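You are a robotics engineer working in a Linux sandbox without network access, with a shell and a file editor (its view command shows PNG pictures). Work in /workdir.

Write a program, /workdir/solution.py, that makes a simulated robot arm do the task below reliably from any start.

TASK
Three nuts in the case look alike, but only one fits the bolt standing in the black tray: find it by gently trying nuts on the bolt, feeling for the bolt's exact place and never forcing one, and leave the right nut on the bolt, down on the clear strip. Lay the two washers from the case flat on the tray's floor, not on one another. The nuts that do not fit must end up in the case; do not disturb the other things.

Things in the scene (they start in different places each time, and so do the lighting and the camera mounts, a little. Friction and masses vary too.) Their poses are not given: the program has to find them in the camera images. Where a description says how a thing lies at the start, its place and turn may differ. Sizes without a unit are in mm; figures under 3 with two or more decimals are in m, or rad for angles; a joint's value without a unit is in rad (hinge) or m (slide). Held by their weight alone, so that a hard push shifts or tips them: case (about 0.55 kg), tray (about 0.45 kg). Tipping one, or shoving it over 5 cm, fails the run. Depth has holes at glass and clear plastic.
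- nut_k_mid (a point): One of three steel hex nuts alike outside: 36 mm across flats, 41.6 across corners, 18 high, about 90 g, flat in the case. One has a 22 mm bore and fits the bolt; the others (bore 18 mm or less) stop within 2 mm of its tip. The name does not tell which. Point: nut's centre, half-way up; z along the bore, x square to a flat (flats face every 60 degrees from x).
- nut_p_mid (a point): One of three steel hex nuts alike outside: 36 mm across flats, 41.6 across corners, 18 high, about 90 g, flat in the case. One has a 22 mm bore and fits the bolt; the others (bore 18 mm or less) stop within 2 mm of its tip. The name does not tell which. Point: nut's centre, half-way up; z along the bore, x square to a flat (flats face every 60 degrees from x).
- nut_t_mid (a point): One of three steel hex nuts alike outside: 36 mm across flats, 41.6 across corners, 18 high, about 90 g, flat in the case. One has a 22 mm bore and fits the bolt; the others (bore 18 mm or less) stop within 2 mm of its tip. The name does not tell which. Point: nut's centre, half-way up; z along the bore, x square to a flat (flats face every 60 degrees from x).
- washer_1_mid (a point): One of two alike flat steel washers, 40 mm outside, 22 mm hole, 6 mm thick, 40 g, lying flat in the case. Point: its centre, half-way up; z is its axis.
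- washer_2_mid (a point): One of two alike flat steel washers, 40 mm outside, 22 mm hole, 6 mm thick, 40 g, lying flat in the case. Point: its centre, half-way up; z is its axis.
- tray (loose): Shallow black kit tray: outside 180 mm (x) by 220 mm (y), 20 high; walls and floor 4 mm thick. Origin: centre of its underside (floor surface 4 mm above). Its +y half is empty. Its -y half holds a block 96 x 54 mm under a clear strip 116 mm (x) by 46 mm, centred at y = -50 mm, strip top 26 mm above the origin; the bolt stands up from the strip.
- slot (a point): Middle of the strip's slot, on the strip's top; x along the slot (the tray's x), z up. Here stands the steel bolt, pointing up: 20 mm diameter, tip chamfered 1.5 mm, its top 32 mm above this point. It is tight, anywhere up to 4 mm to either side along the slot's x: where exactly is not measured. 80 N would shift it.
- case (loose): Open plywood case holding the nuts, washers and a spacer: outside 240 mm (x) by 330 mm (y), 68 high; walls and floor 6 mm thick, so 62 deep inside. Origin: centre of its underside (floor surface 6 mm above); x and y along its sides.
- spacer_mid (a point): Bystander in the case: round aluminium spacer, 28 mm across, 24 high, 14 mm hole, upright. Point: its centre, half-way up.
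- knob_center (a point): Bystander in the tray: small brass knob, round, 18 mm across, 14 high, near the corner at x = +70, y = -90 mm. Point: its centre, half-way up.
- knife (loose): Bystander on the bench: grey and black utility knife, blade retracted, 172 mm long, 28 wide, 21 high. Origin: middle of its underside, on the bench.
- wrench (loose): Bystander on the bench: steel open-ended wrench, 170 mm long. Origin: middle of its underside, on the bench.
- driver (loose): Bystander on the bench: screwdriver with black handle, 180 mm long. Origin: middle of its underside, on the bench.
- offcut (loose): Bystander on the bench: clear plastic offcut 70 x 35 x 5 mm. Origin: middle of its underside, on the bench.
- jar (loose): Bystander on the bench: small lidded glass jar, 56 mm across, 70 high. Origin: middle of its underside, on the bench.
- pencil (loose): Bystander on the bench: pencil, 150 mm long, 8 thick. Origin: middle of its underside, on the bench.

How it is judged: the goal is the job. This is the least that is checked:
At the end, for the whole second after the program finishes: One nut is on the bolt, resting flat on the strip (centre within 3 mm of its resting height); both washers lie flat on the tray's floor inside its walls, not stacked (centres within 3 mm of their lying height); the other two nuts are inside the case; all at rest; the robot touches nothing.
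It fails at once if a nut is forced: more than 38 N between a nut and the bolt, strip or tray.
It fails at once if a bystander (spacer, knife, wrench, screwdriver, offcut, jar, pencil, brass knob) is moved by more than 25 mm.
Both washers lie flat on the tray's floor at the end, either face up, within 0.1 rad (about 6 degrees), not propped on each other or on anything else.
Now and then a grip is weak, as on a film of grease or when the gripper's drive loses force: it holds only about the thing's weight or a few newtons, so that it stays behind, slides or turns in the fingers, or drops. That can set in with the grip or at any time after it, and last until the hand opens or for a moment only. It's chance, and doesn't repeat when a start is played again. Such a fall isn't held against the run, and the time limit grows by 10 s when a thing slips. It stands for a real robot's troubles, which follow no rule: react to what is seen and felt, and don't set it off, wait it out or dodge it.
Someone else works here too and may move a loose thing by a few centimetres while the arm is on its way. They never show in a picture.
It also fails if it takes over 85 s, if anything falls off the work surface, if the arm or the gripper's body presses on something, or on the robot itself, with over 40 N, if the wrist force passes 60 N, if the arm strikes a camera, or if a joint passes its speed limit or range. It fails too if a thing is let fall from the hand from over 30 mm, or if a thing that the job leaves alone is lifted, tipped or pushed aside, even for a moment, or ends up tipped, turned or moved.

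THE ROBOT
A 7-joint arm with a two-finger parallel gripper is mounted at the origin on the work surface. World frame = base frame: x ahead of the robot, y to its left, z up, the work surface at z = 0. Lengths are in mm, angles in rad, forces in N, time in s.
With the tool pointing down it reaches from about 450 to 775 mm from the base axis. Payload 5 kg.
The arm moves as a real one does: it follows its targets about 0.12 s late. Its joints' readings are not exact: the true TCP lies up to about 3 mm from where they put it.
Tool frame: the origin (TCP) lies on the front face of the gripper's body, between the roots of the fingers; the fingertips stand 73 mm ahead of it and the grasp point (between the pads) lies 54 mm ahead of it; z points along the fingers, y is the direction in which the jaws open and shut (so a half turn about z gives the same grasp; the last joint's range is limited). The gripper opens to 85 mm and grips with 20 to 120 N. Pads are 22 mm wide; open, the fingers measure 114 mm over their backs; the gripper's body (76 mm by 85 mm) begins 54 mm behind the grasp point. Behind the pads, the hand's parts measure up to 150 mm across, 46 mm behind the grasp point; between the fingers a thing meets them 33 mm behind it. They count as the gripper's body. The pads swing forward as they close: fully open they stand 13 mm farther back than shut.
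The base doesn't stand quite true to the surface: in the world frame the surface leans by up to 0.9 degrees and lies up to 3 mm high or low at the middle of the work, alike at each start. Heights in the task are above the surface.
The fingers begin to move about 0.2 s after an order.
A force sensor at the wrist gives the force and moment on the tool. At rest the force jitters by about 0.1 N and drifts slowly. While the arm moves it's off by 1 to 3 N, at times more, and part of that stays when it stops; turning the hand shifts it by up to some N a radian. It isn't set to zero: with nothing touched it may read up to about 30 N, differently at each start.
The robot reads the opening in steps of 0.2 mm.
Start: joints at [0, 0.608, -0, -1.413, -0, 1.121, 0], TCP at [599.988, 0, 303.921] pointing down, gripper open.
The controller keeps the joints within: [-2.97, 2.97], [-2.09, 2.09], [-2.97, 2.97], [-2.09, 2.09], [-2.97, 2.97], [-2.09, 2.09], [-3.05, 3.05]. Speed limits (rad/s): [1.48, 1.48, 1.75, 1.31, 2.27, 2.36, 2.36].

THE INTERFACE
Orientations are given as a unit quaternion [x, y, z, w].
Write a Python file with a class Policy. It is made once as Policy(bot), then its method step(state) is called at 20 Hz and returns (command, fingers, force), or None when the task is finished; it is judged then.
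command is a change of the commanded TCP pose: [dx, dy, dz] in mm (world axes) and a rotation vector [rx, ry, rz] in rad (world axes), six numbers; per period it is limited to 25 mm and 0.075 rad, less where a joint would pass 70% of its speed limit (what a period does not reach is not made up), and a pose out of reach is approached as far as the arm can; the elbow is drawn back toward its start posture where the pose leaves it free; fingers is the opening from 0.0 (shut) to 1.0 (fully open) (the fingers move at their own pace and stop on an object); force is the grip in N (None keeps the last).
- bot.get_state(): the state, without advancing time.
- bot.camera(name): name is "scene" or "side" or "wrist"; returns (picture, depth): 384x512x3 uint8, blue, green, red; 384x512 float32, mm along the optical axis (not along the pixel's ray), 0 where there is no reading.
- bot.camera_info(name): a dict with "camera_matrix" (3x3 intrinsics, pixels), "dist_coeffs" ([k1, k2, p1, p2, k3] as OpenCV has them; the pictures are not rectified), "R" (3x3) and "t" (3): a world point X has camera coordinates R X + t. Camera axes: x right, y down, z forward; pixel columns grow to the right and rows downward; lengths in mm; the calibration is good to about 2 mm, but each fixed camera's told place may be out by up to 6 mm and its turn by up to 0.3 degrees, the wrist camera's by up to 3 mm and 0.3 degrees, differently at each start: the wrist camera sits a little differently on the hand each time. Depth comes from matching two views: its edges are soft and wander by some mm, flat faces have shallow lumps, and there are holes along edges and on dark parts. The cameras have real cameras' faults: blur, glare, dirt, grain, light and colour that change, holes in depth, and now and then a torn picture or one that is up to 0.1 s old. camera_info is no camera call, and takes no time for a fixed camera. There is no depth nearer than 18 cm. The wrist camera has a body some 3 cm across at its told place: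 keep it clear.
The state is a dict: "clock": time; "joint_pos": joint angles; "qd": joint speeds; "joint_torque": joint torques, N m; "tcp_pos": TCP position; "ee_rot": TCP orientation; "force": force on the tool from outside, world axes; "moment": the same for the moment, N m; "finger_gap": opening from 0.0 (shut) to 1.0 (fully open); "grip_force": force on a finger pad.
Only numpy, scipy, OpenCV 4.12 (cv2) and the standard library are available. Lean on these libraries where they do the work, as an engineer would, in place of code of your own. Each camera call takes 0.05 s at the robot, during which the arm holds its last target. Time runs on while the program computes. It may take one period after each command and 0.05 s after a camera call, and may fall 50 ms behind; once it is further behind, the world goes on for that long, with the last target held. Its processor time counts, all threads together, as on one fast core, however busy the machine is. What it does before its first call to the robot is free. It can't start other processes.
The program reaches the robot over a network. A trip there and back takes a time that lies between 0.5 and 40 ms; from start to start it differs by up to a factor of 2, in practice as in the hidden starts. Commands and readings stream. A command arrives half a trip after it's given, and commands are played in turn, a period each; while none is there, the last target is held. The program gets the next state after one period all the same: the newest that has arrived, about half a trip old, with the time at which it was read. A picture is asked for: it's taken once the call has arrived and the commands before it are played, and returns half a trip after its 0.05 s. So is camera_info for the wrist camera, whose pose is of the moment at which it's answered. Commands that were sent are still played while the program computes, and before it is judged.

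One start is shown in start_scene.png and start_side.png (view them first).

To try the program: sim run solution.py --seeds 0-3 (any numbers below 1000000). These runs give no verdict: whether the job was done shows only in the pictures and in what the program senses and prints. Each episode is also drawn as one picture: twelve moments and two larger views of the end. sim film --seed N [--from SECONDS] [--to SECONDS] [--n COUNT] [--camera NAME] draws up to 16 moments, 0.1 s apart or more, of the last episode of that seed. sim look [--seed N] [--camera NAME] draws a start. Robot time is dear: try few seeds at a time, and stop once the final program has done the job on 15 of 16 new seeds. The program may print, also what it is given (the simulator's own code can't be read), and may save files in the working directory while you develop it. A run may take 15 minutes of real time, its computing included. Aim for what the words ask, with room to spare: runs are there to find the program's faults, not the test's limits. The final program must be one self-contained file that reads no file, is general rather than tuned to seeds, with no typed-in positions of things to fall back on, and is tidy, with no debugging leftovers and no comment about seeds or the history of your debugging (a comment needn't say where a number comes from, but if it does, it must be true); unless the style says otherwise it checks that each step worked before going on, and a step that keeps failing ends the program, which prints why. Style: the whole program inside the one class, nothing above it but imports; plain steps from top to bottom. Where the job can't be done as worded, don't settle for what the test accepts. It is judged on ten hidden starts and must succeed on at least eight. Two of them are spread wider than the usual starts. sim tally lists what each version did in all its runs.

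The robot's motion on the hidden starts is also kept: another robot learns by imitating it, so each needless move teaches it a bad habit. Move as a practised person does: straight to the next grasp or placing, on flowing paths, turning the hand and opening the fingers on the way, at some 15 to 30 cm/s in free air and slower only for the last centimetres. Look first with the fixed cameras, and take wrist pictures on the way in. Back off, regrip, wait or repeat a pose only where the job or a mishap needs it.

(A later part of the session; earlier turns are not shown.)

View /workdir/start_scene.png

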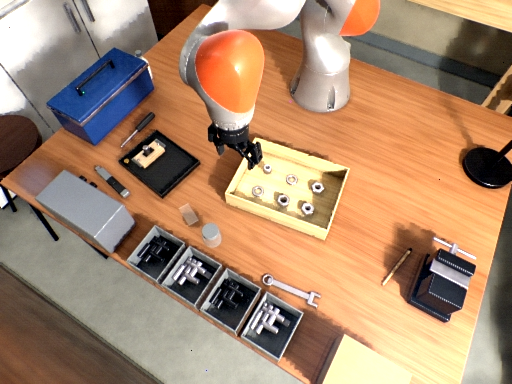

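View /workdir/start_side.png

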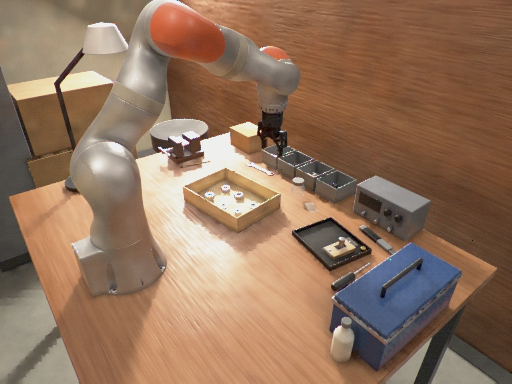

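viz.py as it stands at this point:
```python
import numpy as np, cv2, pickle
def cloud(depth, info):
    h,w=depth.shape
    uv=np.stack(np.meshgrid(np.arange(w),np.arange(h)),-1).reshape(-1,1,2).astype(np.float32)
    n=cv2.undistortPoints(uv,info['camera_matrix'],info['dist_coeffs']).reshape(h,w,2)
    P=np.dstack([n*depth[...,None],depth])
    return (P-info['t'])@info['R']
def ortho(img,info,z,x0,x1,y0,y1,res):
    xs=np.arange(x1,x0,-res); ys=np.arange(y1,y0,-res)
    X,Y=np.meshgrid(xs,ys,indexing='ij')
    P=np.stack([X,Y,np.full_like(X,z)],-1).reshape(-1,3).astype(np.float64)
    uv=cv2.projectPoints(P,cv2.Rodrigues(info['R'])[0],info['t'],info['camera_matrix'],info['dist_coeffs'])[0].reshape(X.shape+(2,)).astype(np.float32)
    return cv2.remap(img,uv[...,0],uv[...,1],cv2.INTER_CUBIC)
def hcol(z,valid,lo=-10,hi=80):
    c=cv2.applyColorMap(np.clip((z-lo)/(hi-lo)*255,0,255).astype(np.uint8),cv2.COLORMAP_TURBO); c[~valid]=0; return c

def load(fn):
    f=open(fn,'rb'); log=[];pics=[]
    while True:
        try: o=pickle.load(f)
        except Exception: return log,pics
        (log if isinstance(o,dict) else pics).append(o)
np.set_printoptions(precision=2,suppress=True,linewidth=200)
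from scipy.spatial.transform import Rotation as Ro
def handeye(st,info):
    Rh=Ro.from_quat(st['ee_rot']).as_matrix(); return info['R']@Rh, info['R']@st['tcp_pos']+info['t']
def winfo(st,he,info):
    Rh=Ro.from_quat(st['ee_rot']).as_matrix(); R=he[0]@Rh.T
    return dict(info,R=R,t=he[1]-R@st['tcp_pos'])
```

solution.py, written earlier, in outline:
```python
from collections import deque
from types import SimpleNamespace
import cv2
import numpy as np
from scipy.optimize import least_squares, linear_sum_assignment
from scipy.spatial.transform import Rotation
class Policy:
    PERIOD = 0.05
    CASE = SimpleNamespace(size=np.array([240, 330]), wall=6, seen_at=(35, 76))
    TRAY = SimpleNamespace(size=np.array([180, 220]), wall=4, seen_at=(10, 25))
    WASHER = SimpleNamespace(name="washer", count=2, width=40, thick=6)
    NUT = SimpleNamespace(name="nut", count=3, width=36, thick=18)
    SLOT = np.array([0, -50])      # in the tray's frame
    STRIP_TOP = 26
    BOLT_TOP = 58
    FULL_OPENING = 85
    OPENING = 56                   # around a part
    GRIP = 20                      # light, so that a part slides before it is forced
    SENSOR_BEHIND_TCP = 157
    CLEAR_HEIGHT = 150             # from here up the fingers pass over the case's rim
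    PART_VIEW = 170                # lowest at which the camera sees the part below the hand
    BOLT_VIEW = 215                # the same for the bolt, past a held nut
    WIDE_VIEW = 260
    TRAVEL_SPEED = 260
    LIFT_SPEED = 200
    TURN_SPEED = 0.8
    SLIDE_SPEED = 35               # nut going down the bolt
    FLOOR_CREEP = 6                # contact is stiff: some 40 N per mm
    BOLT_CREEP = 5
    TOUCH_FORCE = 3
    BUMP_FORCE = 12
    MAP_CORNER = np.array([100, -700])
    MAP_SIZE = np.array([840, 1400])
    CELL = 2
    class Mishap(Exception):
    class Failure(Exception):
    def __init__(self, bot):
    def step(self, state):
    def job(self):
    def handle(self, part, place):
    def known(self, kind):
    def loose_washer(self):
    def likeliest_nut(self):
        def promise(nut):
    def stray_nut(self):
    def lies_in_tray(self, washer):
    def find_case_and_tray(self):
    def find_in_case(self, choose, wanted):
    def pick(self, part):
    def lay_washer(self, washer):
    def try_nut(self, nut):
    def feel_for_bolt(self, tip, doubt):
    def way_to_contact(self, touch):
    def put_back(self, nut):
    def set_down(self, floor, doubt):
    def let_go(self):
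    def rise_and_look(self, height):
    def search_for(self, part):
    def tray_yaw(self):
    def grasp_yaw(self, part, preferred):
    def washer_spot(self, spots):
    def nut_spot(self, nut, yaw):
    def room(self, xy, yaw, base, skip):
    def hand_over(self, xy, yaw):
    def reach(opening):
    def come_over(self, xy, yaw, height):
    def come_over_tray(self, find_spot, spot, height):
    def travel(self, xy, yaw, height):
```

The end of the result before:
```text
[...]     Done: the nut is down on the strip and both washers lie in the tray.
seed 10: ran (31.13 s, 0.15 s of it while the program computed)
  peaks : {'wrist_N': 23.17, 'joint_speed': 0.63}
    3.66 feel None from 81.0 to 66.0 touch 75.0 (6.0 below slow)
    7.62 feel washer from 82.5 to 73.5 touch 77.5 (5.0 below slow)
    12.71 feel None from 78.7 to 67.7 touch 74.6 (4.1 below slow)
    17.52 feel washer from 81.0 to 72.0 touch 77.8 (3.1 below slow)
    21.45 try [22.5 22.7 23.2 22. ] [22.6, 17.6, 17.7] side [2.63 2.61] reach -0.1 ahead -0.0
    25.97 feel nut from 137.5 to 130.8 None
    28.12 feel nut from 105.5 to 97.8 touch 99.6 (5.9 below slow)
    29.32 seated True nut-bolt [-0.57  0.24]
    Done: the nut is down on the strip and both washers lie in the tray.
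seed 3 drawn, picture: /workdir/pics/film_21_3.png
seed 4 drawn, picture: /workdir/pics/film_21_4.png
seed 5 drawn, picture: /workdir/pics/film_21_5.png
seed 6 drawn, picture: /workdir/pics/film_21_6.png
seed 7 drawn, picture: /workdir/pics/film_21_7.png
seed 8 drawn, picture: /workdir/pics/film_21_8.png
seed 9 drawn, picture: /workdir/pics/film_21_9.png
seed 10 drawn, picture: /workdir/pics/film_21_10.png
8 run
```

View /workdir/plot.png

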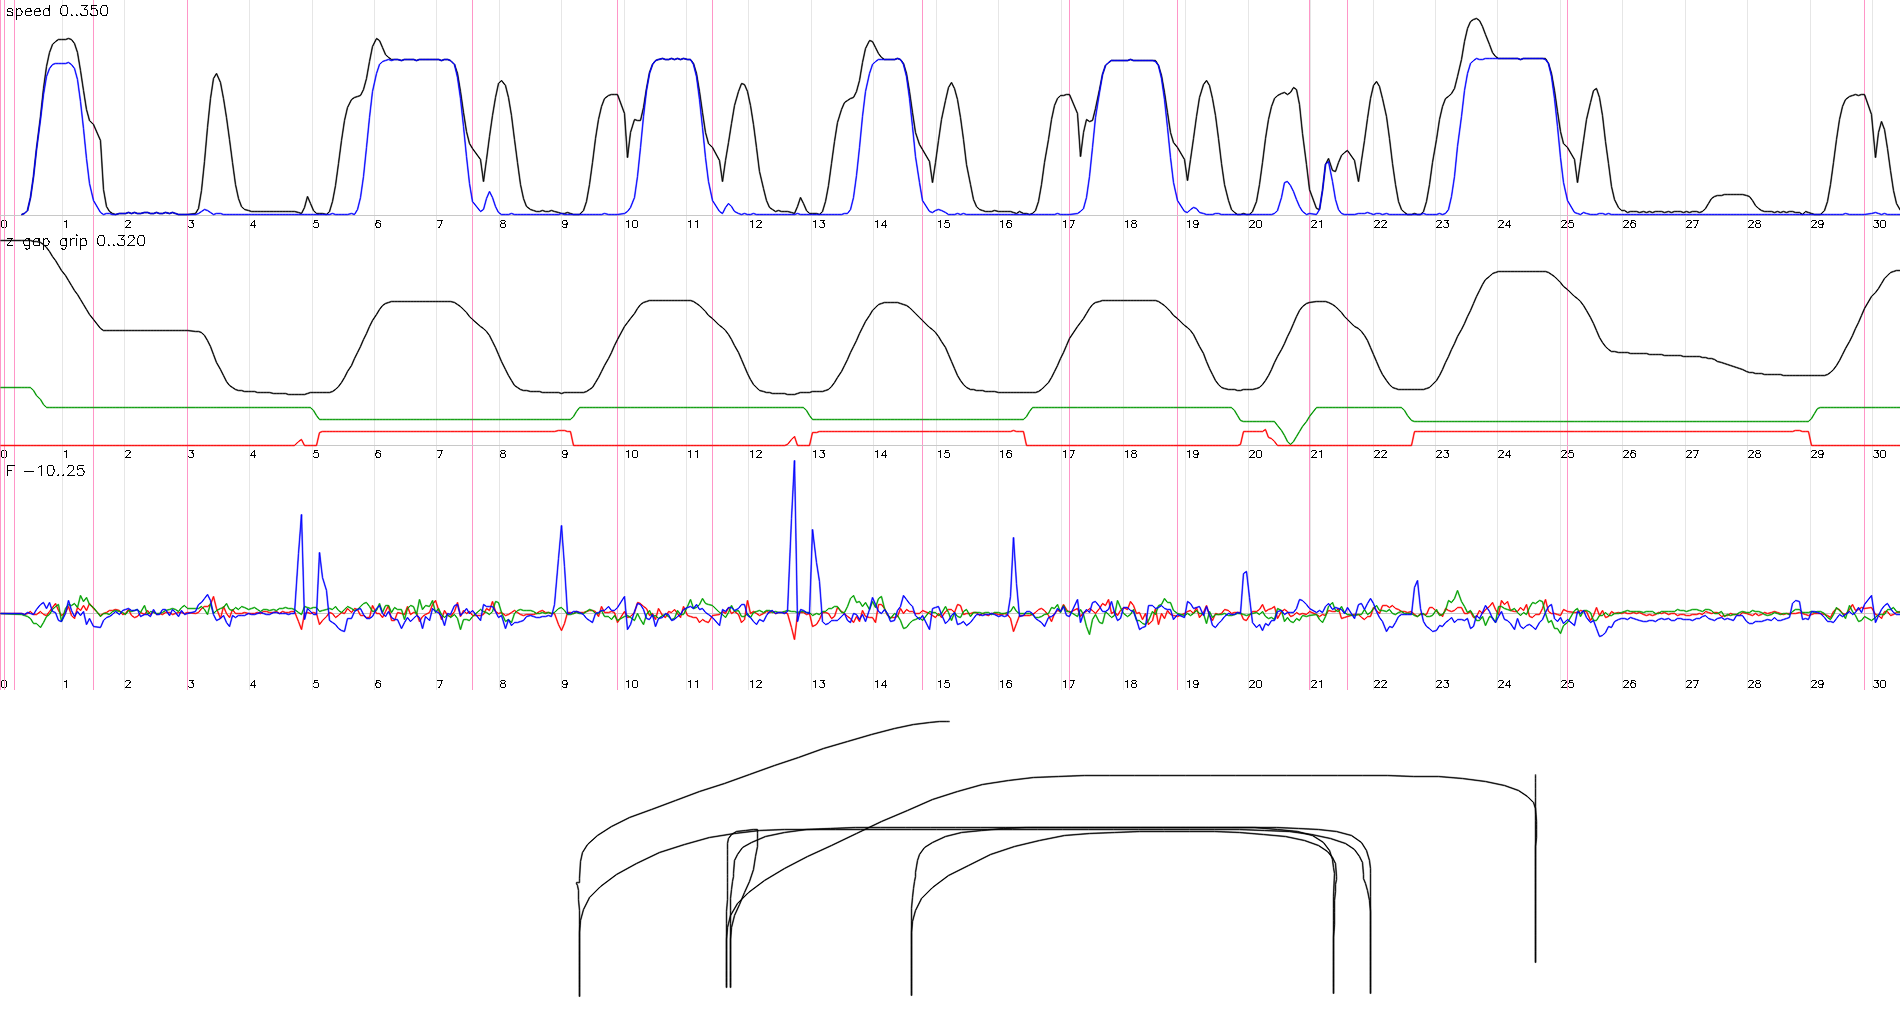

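```bash
cd /workdir; cat > dump.py <<'E'
from viz import *
import sys
log,pics=load(f'data/r{sys.argv[1]}.pkl'); a,b=map(float,sys.argv[2:4]); st=int(sys.argv[4]) if len(sys.argv)>4 else 1
L=[l for l in log if a<=l['clock']<=b]; f0=L[0]['force']; m0=L[0]['moment']
for l in L[::st]: print('%.2f'%l['clock'],l['cmd'],l['tcp_pos'],l['force']-f0,((l['moment']-m0)*1000).round(0),'%.1f %.1f'%(l['finger_gap']*85,l['grip_force']),l['tag'])
E
python3 dump.py 5 27.2 29.1; echo; python3 dump.py 4 0 3.3 4; echo; python3 dump.py 4 19.8 20.6;echo; python3 dump.py 7 22.4 23.1; echo; python3 dump.py 4 28.2 29
```

```bash
cd /workdir; cat > replay.py <<'E'
from viz import *
import solution
class Bot:
    def __init__(s,seed):
        s.log,r=load(f'data/r{seed}.pkl'); s.infos={x[1]:x[2] for x in r if x[0]=='info'}; s.pics=[x for x in r if x[0]=='pic']
        s.w=[x for x in s.pics if x[1]=='wrist']; s.i=0; s.st=s.log[0]; s.st=s.w[0][3]
    def get_state(s): return s.st
    def camera_info(s,n): return s.infos[n]
    def camera(s,n):
        if n!='wrist': return [x for x in s.pics if x[1]==n][0][2]
        s.st=s.w[s.i][4]; return s.w[s.i][2]
    def at(s,i): s.i=i; s.st=s.w[i][3]
def start(seed):
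    b=Bot(seed); p=solution.Policy(b); p.find_case_and_tray(); return b,p
def sheet(seed,idx,fn='w.png'):
    b,p=start(seed); r=[]
    he=(p.mount_turn,p.mount_shift)
    for i in idx:
        x=b.w[i]; im,dp=x[2]; P=cloud(dp,winfo(x[3],he,p.wrist)); t=np.hstack([im,hcol(P[...,2],dp>0,-5,70)]); cv2.putText(t,'%d t=%.1f'%(i,x[3]['clock']),(5,20),0,.6,(255,255,255),2); r.append(t)
    if len(r)%2: r.append(r[0]*0)
    cv2.imwrite(fn,np.vstack([np.hstack(r[i:i+2]) for i in range(0,len(r),2)]))
E
python3 - <<'E'
from replay import *
b,p=start(4)
for i in range(3):
    b.at(i); v=p.look(); w=[q for q in p.known(p.WASHER)]
    print(i,v.pose,[(q.xy,[round(p.room(q.xy,y,q.top-6,25),1) for y in np.arange(-1.5,1.6,.26)]) for q in w])
    if i==1: cv2.imwrite('o.png',cv2.resize(hcol(p.map,p.map>-99,-5,70)[100:350,250:550][::-1,::-1],None,fx=3,fy=3,interpolation=0))
E
```

View /workdir/o.png

```text
27.21 [607.6  147.47 131.42  -0.31] [607.58 147.46 132.23] [0. 0. 0.] [0. 0. 0.] 35.3 20.1 try_nut/try_nut/feel_for_bolt/feel_down/feel_down
27.26 [607.6  147.47 131.17  -0.31] [607.55 147.46 131.97] [-0.11 -0.43 -0.21] [-4.  4. 18.] 35.3 20.1 try_nut/try_nut/feel_for_bolt/feel_down/feel_down
27.31 [607.6  147.47 130.92  -0.31] [607.55 147.44 131.69] [-0.09 -0.14 -0.25] [11. -1. 11.] 35.3 20.1 try_nut/try_nut/feel_for_bolt/feel_down/feel_down
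27.36 [607.6  147.47 130.67  -0.31] [607.57 147.44 131.48] [-0.03  0.04 -0.32] [ 2. 19. 13.] 35.3 20.1 try_nut/try_nut/feel_for_bolt/feel_down/feel_down
27.41 [607.6  147.47 130.42  -0.31] [607.56 147.44 131.23] [ 0.02 -0.45 -0.29] [-3. 16.  7.] 35.3 20.1 try_nut/try_nut/feel_for_bolt/feel_down/feel_down
27.46 [607.6  147.47 130.17  -0.31] [607.57 147.43 130.97] [ 0.14 -0.29 -0.3 ] [-8. 14. 28.] 35.3 20.1 try_nut/try_nut/feel_for_bolt/feel_down/feel_down
27.51 [607.6  147.47 129.92  -0.31] [607.54 147.45 130.7 ] [-0.03 -0.28 -0.07] [10. 21. 26.] 35.3 20.1 try_nut/try_nut/feel_for_bolt/feel_down/feel_down
27.56 [607.6  147.47 129.67  -0.31] [607.58 147.46 130.5 ] [-0.04 -0.28 -0.03] [8. 7. 1.] 35.3 20.1 try_nut/try_nut/feel_for_bolt/feel_down/feel_down
27.61 [607.6  147.47 129.42  -0.31] [607.56 147.44 130.22] [-0.04 -0.48 -0.26] [ 1. 17.  1.] 35.3 20.1 try_nut/try_nut/feel_for_bolt/feel_down/feel_down
27.66 [607.6  147.47 129.17  -0.31] [607.56 147.47 129.98] [-0.14 -0.43 -0.01] [ 2. 30. 24.] 35.3 20.1 try_nut/try_nut/feel_for_bolt/feel_down/feel_down
27.71 [607.6  147.47 128.92  -0.31] [607.56 147.42 129.71] [-0.21 -0.39 -0.18] [-4. 10. 29.] 35.3 20.1 try_nut/try_nut/feel_for_bolt/feel_down/feel_down
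27.76 [607.6  147.47 128.68  -0.31] [607.56 147.43 129.48] [-0.01 -0.39 -0.15] [-4.  7. 22.] 35.3 20.1 try_nut/try_nut/feel_down/feel_down
27.81 [607.6  147.47 127.81  -0.31] [607.56 147.45 129.23] [-0.08 -0.43 -0.52] [-9. 10. 20.] 35.3 20.1 try_nut/try_nut/feel_down/feel_down
27.86 [607.6  147.47 126.32  -0.31] [607.55 147.43 128.99] [-0.09 -0.43 -0.43] [-25.  13.  11.] 35.3 20.1 try_nut/try_nut/feel_down/feel_down
27.91 [607.6  147.47 124.59  -0.31] [607.58 147.42 128.61] [-0.05 -0.21 -0.02] [-20.  23.  14.] 35.3 20.1 try_nut/try_nut/feel_down/feel_down
27.96 [607.6  147.47 122.86  -0.31] [607.62 147.46 127.86] [ 0.36 -0.02  0.36] [ -5. -15.  13.] 35.3 20.1 try_nut/try_nut/feel_down/feel_down
28.01 [607.6  147.47 121.12  -0.31] [607.61 147.46 126.63] [ 0.03 -0.34  0.62] [-4. 11.  6.] 35.3 20.1 try_nut/try_nut/feel_down/feel_down
28.06 [607.6  147.47 119.39  -0.31] [607.59 147.44 125.09] [-0.67 -0.19  0.51] [12. 25. 18.] 35.3 20.1 try_nut/try_nut/feel_down/feel_down
28.11 [607.6  147.47 117.66  -0.31] [607.59 147.45 123.46] [-0.01 -0.51 -0.19] [-19.  -5.  15.] 35.5 17.8 try_nut/try_nut/feel_down/feel_down
28.16 [607.6  147.47 115.93  -0.31] [607.56 147.45 121.73] [-0.27 -0.15 -0.51] [14. 29. 13.] 35.6 9.6 try_nut/try_nut/feel_down/feel_down
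28.21 [607.6  147.47 114.2   -0.31] [607.58 147.43 120.03] [0.07 0.22 0.19] [ 1. -0.  7.] 35.6 8.5 try_nut/try_nut/feel_down/feel_down
28.26 [607.6  147.47 112.46  -0.31] [607.56 147.47 118.28] [ 0.    0.27 -0.64] [15. -9.  5.] 35.0 27.2 try_nut/try_nut/feel_down/feel_down
28.31 [607.6  147.47 110.73  -0.31] [607.56 147.45 116.55] [ 0.27 -0.11 -0.44] [ 7.  9. -6.] 35.0 27.2 try_nut/try_nut/feel_down/feel_down
28.36 [607.6  147.47 109.    -0.31] [607.58 147.43 114.83] [ 0.22 -0.07 -0.09] [24. 10. -2.] 35.0 27.2 try_nut/try_nut/feel_down/feel_down
28.41 [607.6  147.47 107.27  -0.31] [607.56 147.43 113.08] [ 0.52 -0.25  0.02] [11. 31. 15.] 35.0 27.2 try_nut/try_nut/feel_down/feel_down
28.46 [607.6  147.47 105.77  -0.31] [607.56 147.47 111.34] [ 0.09 -0.34 -0.29] [18.  9. 19.] 35.0 27.2 try_nut/try_nut/feel_down/feel_down
28.51 [607.6  147.47 104.91  -0.31] [607.57 147.44 109.62] [-0.31 -0.12 -0.27] [ 9. 41. -1.] 35.0 27.2 try_nut/try_nut/feel_down/feel_down
28.56 [607.6  147.47 104.42  -0.31] [607.55 147.44 107.96] [-0.34  0.02 -0.12] [34. 16. 10.] 35.0 27.2 try_nut/try_nut/feel_down/feel_down
28.61 [607.6  147.47 104.17  -0.31] [607.53 147.43 106.5 ] [-0.43 -0.41 -0.47] [34. 29. -0.] 35.0 27.2 try_nut/try_nut/feel_down/feel_down
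28.66 [607.6  147.47 103.92  -0.31] [607.54 147.44 105.43] [-0.25 -0.35  1.06] [ -8. -24.   2.] 35.0 27.5 try_nut/try_nut/feel_down/feel_down
28.71 [607.6  147.47 105.42  -0.31] [607.66 147.37 104.92] [-1.23 -2.03 13.24] [-332.  481.   24.] 35.0 28.7 try_nut/try_nut/let_go/wait_until
28.76 [607.6  147.47 105.42  -0.31] [607.77 147.4  104.79] [-2.94 -2.3  20.06] [-516.  953.   35.] 35.0 29.4 try_nut/try_nut/let_go/wait_until
28.81 [607.6  147.47 105.42  -0.31] [607.72 147.4  104.94] [-3.55 -1.55 13.67] [-245.  949.   27.] 35.0 28.7 try_nut/try_nut/let_go/wait_until
28.86 [607.6  147.47 105.42  -0.31] [607.68 147.45 105.26] [-1.25 -0.52  5.2 ] [-26. 364.  10.] 35.0 27.8 try_nut/try_nut/let_go/wait_until
28.91 [607.6  147.47 105.42  -0.31] [607.63 147.44 105.38] [-0.74 -0.41  2.57] [ 13. 179.  10.] 35.0 27.5 try_nut/try_nut/let_go/wait_until
28.96 [607.6  147.47 105.42  -0.31] [607.61 147.49 105.42] [-0.14 -0.31  0.92] [-25.  15.  16.] 39.7 0.0 try_nut/try_nut/let_go/wait_until
29.01 [607.6  147.47 105.67  -0.31] [607.62 147.44 105.44] [-0.13 -0.28  0.84] [11. 16. 26.] 47.0 0.0 try_nut/try_nut/rise_and_look/move_until
29.06 [607.6  147.47 106.81  -0.31] [607.6  147.45 105.43] [-0.08 -0.4   0.75] [-11.  15.  17.] 54.3 0.0 try_nut/try_nut/rise_and_look/move_until

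0.00 [599.98   0.34 303.92  -0.  ] [600.     0.02 303.92] [0. 0. 0.] [0. 0. 0.] 85.1 0.0 pick/come_over/move_until
0.49 [599.2   20.33 300.82  -0.03] [599.92   1.9  303.86] [ 0.3  -0.87 -0.02] [-84.  13.  -3.] 85.1 0.0 pick/come_over/move_until
0.69 [597.32  67.98 278.54  -0.08] [599.11  27.94 297.78] [-0.18 -1.4   1.82] [-69.  18.  -5.] 60.0 0.0 pick/come_over/move_until
0.89 [595.38 117.41 249.54  -0.15] [597.31  75.62 273.92] [1.62 1.11 0.13] [-13.  -0. -27.] 56.1 0.0 pick/come_over/move_until
1.09 [593.5  165.07 220.53  -0.2 ] [595.35 125.05 245.11] [1.2  1.42 2.13] [ 1. -5. 14.] 56.1 0.0 pick/come_over/move_until
1.29 [592.72 185.06 191.52  -0.23] [593.48 169.45 216.09] [ 0.49  3.   -0.37] [76.  5.  0.] 56.1 0.0 pick/come_over/move_until
1.49 [592.71 185.38 169.77  -0.23] [592.72 184.79 187.04] [ 0.77  1.   -2.1 ] [  6.  16. -16.] 56.1 0.0 pick/come_over/move_until
1.76 [592.93 185.49 169.77  -0.29] [592.67 185.34 169.91] [ 0.5  -0.21 -0.42] [-17.   8.  20.] 56.1 0.0 pick/come_over/move_until
1.96 [593.48 185.75 169.77  -0.45] [593.   185.52 169.76] [-0.16  0.15  0.54] [-6.  5. 11.] 56.1 0.0 pick/come_over/move_until
2.16 [594.04 186.02 169.77  -0.6 ] [593.55 185.78 169.74] [-0.67  0.58  0.45] [-25.  -2.  26.] 56.1 0.0 pick/come_over/move_until
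2.36 [594.6  186.29 169.77  -0.76] [594.12 186.06 169.76] [ 0.44 -0.17 -0.18] [-24.   4.  47.] 56.1 0.0 pick/come_over/move_until
2.56 [595.16 186.56 169.77  -0.92] [594.68 186.3  169.76] [-0.03  0.09 -0.23] [-22.  -3.  73.] 56.1 0.0 pick/come_over/move_until
2.76 [595.49 186.72 169.77  -1.01] [595.22 186.58 169.76] [-0.23  0.75  0.67] [-7.  3. 88.] 56.1 0.0 pick/come_over/move_until
2.96 [595.51 186.73 169.33  -1.02] [595.47 186.74 169.75] [ 0.08  1.33 -0.07] [-24.  -8.  93.] 56.1 0.0 pick/come_over/move_until
3.23 [595.02 185.2  143.17  -1.02] [595.49 186.37 166.98] [0.85 1.23 1.78] [-20.  -6.  84.] 56.1 0.0 pick/feel_down/feel_down

19.82 [496.03 109.9   81.82   0.37] [495.99 109.89  81.84] [0. 0. 0.] [0. 0. 0.] 44.0 0.0 pick/wait_until
19.88 [496.03 109.9   81.82   0.37] [496.   109.87  81.84] [ 0.12 -0.01 -0.11] [-18. -15.  -4.] 36.7 0.0 pick/wait_until
19.93 [496.03 109.9   82.07   0.37] [496.05 109.87  81.92] [-1.01 -0.2   6.35] [-24. 296. -16.] 35.5 19.7 try_nut/try_nut/come_over_tray/come_over/move_until
19.98 [496.03 109.9   83.23   0.37] [496.04 109.91  81.93] [-1.31 -0.34  6.82] [-33. 300.  -4.] 35.5 19.8 try_nut/try_nut/come_over_tray/come_over/move_until
20.02 [496.03 109.9   86.02   0.37] [496.05 109.87  81.99] [-0.33 -0.1   2.53] [-13. 119. -15.] 35.5 19.6 try_nut/try_nut/come_over_tray/come_over/move_until
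20.07 [496.03 109.9   90.93   0.37] [496.   109.86  82.28] [ 0.21 -0.04 -1.55] [-28. -36.  -6.] 35.5 20.0 try_nut/try_nut/come_over_tray/come_over/move_until
20.12 [496.03 109.9   97.96   0.37] [495.92 109.85  83.37] [ 0.21  0.16 -2.34] [ -1. -34.  -6.] 35.5 20.0 try_nut/try_nut/come_over_tray/come_over/move_until
20.18 [496.03 109.9  106.62   0.37] [495.89 109.87  85.88] [ 0.6  -0.12 -1.84] [  0. -17.  -8.] 35.5 20.0 try_nut/try_nut/come_over_tray/come_over/move_until
20.23 [496.03 109.9  116.18   0.37] [495.83 109.86  90.12] [ 1.34  0.42 -2.8 ] [-19. -20.   2.] 35.5 20.0 try_nut/try_nut/come_over_tray/come_over/move_until
20.27 [496.03 109.9  125.99   0.37] [495.85 109.81  96.31] [ 0.3  -0.4  -1.74] [-11. -22. -21.] 35.2 23.4 try_nut/try_nut/come_over_tray/come_over/move_until
20.32 [496.07 109.57 135.81   0.37] [495.92 109.84 104.1 ] [ 0.61 -0.8  -2.12] [-17. -33.   7.] 35.6 10.7 try_nut/try_nut/come_over_tray/come_over/move_until
20.38 [496.27 108.08 145.63   0.37] [495.97 109.86 112.96] [ 0.75 -0.62 -1.21] [  8. -11.  -9.] 35.6 9.0 try_nut/try_nut/come_over_tray/come_over/move_until
20.43 [496.73 104.5  155.44   0.37] [496.09 109.76 122.44] [ 1.08 -0.96 -1.22] [ -1. -28.  -1.] 35.6 5.1 try_nut/try_nut/come_over_tray/come_over/move_until
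20.48 [497.12 101.45 164.52   0.36] [496.19 109.38 132.14] [-0.96  0.8   0.26] [ 41. -29. -15.] 29.8 0.0 search_for/come_over/move_until
20.52 [497.42  99.08 173.96   0.36] [496.41 107.94 141.91] [0.16 0.48 0.39] [46.  3. -7.] 21.8 0.0 search_for/come_over/move_until
20.57 [497.64  97.37 184.5    0.36] [496.74 105.36 151.52] [ 0.5  -1.22 -0.18] [ -4. -19. -16.] 13.8 0.0 search_for/come_over/move_until

22.44 [ 533.92 -242.93   83.78    1.53] [ 533.91 -242.94   83.84] [0. 0. 0.] [0. 0. 0.] 44.0 0.0 pick/wait_until
22.49 [ 533.92 -242.93   83.78    1.53] [ 533.93 -242.91   83.81] [ 2.38 -0.15 -0.06] [ -10. -208.    7.] 36.7 0.1 pick/wait_until
22.54 [ 533.92 -242.93   84.04    1.53] [ 533.97 -242.95   83.92] [-0.72  0.44  3.34] [ 89. 197.  -6.] 35.3 20.1 try_nut/try_nut/come_over_tray/come_over/move_until
22.59 [ 533.92 -242.93   85.21    1.53] [ 533.99 -242.98   83.94] [-0.52  0.52  4.06] [ 82. 143. -10.] 35.3 20.2 try_nut/try_nut/come_over_tray/come_over/move_until
22.64 [ 533.92 -242.93   88.04    1.53] [ 533.99 -242.97   83.97] [0.19 0.27 0.79] [ 19. -38.  -4.] 35.3 19.9 try_nut/try_nut/come_over_tray/come_over/move_until
22.69 [ 533.92 -242.93   93.01    1.53] [ 533.9  -242.91   84.25] [ 0.16  0.16 -1.62] [ 13. -27.  -3.] 35.3 20.2 try_nut/try_nut/come_over_tray/come_over/move_until
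22.74 [ 533.92 -242.93  100.12    1.53] [ 533.82 -242.89   85.35] [ 0.24  0.09 -2.27] [-35. -18.   4.] 35.3 20.2 try_nut/try_nut/come_over_tray/come_over/move_until
22.79 [ 533.92 -242.93  108.88    1.53] [ 533.78 -242.87   87.87] [ 0.44  0.52 -1.97] [-13. -30.  -8.] 35.8 3.0 try_nut/try_nut/come_over_tray/come_over/move_until
22.84 [ 533.92 -242.93  118.56    1.53] [ 533.78 -242.87   92.21] [ 0.16  0.93 -0.9 ] [  5. -26.  -2.] 35.8 2.0 try_nut/try_nut/come_over_tray/come_over/move_until
22.89 [ 533.92 -242.93  128.5     1.53] [ 533.78 -242.88   98.46] [-0.51  1.41 -1.  ] [ 6. 16.  2.] 35.6 0.0 try_nut/try_nut/come_over_tray/come_over/move_until
22.94 [ 533.92 -242.93  137.19    1.53] [ 533.83 -242.91  106.35] [-0.25  0.33 -1.51] [-6.  6. 14.] 29.0 0.0 search_for/come_over/move_until
22.99 [ 533.92 -242.93  144.9     1.53] [ 533.89 -242.91  115.33] [-0.63 -0.75 -1.11] [20.  4. -1.] 21.0 0.0 search_for/come_over/move_until
23.04 [ 533.92 -242.93  152.32    1.53] [ 533.98 -242.97  124.65] [-0.73 -0.33 -0.72] [18.  5. -1.] 13.1 0.0 search_for/come_over/move_until
23.09 [ 533.92 -242.93  159.94    1.53] [ 534.05 -243.03  133.51] [-0.88  0.87  0.42] [-4.  6. 10.] 5.0 0.0 search_for/come_over/move_until

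28.23 [ 547.33 -292.76  104.88   -0.22] [ 547.26 -292.76  105.74] [0. 0. 0.] [0. 0. 0.] 35.3 20.5 try_nut/try_nut/feel_down/feel_down
28.27 [ 547.33 -292.76  104.63   -0.22] [ 547.28 -292.74  105.45] [ 0.37 -0.22  0.11] [-12.   2.   7.] 35.3 20.5 try_nut/try_nut/feel_down/feel_down
28.32 [ 547.33 -292.76  104.38   -0.22] [ 547.29 -292.76  105.21] [ 0.29 -0.35  0.24] [-14.   1.  -3.] 35.3 20.5 try_nut/try_nut/feel_down/feel_down
28.38 [ 547.33 -292.76  104.13   -0.22] [ 547.27 -292.73  104.92] [ 0.34 -0.26  0.22] [-25.  -9.  -4.] 35.3 20.5 try_nut/try_nut/feel_down/feel_down
28.43 [ 547.33 -292.76  103.88   -0.22] [ 547.28 -292.78  104.7 ] [ 0.49 -0.    0.56] [-13.  -8.  -1.] 35.3 20.5 try_nut/try_nut/feel_down/feel_down
28.48 [ 547.33 -292.76  103.63   -0.22] [ 547.28 -292.77  104.43] [ 0.33 -0.08  0.21] [-30. -18.  10.] 35.3 20.5 try_nut/try_nut/feel_down/feel_down
28.52 [ 547.33 -292.76  103.38   -0.22] [ 547.3  -292.75  104.2 ] [ 0.21 -0.24  0.2 ] [-28.   7.  14.] 35.3 20.5 try_nut/try_nut/feel_down/feel_down
28.57 [ 547.33 -292.76  103.13   -0.22] [ 547.27 -292.76  103.91] [ 0.13 -0.18  0.35] [-23.   8.  -8.] 35.3 20.5 try_nut/try_nut/feel_down/feel_down
28.62 [ 547.33 -292.76  102.88   -0.22] [ 547.27 -292.77  103.67] [ 0.19 -0.12  0.44] [-18. -11.   5.] 35.3 20.5 try_nut/try_nut/feel_down/feel_down
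28.68 [ 547.33 -292.76  102.63   -0.22] [ 547.28 -292.75  103.43] [ 0.2  -0.27  0.57] [-17. -14.  10.] 35.3 20.5 try_nut/try_nut/feel_down/feel_down
28.73 [ 547.33 -292.76  102.38   -0.22] [ 547.27 -292.75  103.18] [0.27 0.16 2.91] [60. 17. -3.] 35.3 20.8 try_nut/try_nut/feel_down/feel_down
28.77 [ 547.33 -292.76  103.52   -0.22] [ 547.35 -292.76  103.02] [0.19 0.48 3.41] [70. 30. -3.] 35.3 21.0 try_nut/try_nut/let_go/wait_until
28.82 [ 547.33 -292.76  103.52   -0.22] [ 547.37 -292.74  102.8 ] [0.39 0.52 3.28] [37. -1.  3.] 35.3 21.1 try_nut/try_nut/let_go/wait_until
28.88 [ 547.33 -292.76  103.52   -0.22] [ 547.34 -292.74  102.86] [0.23 0.02 0.33] [-42.  -8.   2.] 35.3 20.8 try_nut/try_nut/let_go/wait_until
28.93 [ 547.33 -292.76  103.52   -0.22] [ 547.28 -292.76  103.12] [0.13 0.1  0.5 ] [-16.   0.  -3.] 35.3 20.8 try_nut/try_nut/let_go/wait_until
28.98 [ 547.33 -292.76  103.52   -0.22] [ 547.31 -292.75  103.34] [-0.05  0.01  0.37] [ 3. 13.  1.] 35.3 20.8 try_nut/try_nut/let_go/wait_until
```

```text
0 [599.98  -0.01 303.9   -0.  ] [(array([592.7 , 185.42]), [np.float64(7.2), np.float64(7.4), np.float64(10.6), np.float64(8.7), np.float64(6.5), np.float64(7.4), np.float64(6.6), np.float64(6.5), np.float64(8.8), np.float64(8.3), np.float64(6.7), np.float64(8.8)])]
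1 [592.72 184.88 185.12  -0.23] [(array([595.55, 186.74]), [np.float64(7.7), np.float64(7.1), np.float64(9.7), np.float64(5.6), np.float64(3.8), np.float64(5.4), np.float64(4.3), np.float64(3.8), np.float64(13.4), np.float64(8.6), np.float64(6.4), np.float64(8.1)]), (array([493.67,  18.83]), [np.float64(9.7), np.float64(6.7), np.float64(12.2), np.float64(20.3), np.float64(18.7), np.float64(21.1), np.float64(16.6), np.float64(20.7), np.float64(20.9), np.float64(15.8), np.float64(6.7), np.float64(8.9)])]
2 [595.51 186.73 169.73  -1.01] [(array([595.06, 185.18]), [np.float64(8.4), np.float64(7.1), np.float64(9.1), np.float64(7.5), np.float64(4.8), np.float64(6.4), np.float64(3.5), np.float64(7.3), np.float64(14.7), np.float64(9.5), np.float64(7.3), np.float64(8.8)]), (array([493.54,  17.38]), [np.float64(9.4), np.float64(6.4), np.float64(11.4), np.float64(20.0), np.float64(18.5), np.float64(19.6), np.float64(15.1), np.float64(21.0), np.float64(16.8), np.float64(15.0), np.float64(6.9), np.float64(9.0)])]
```

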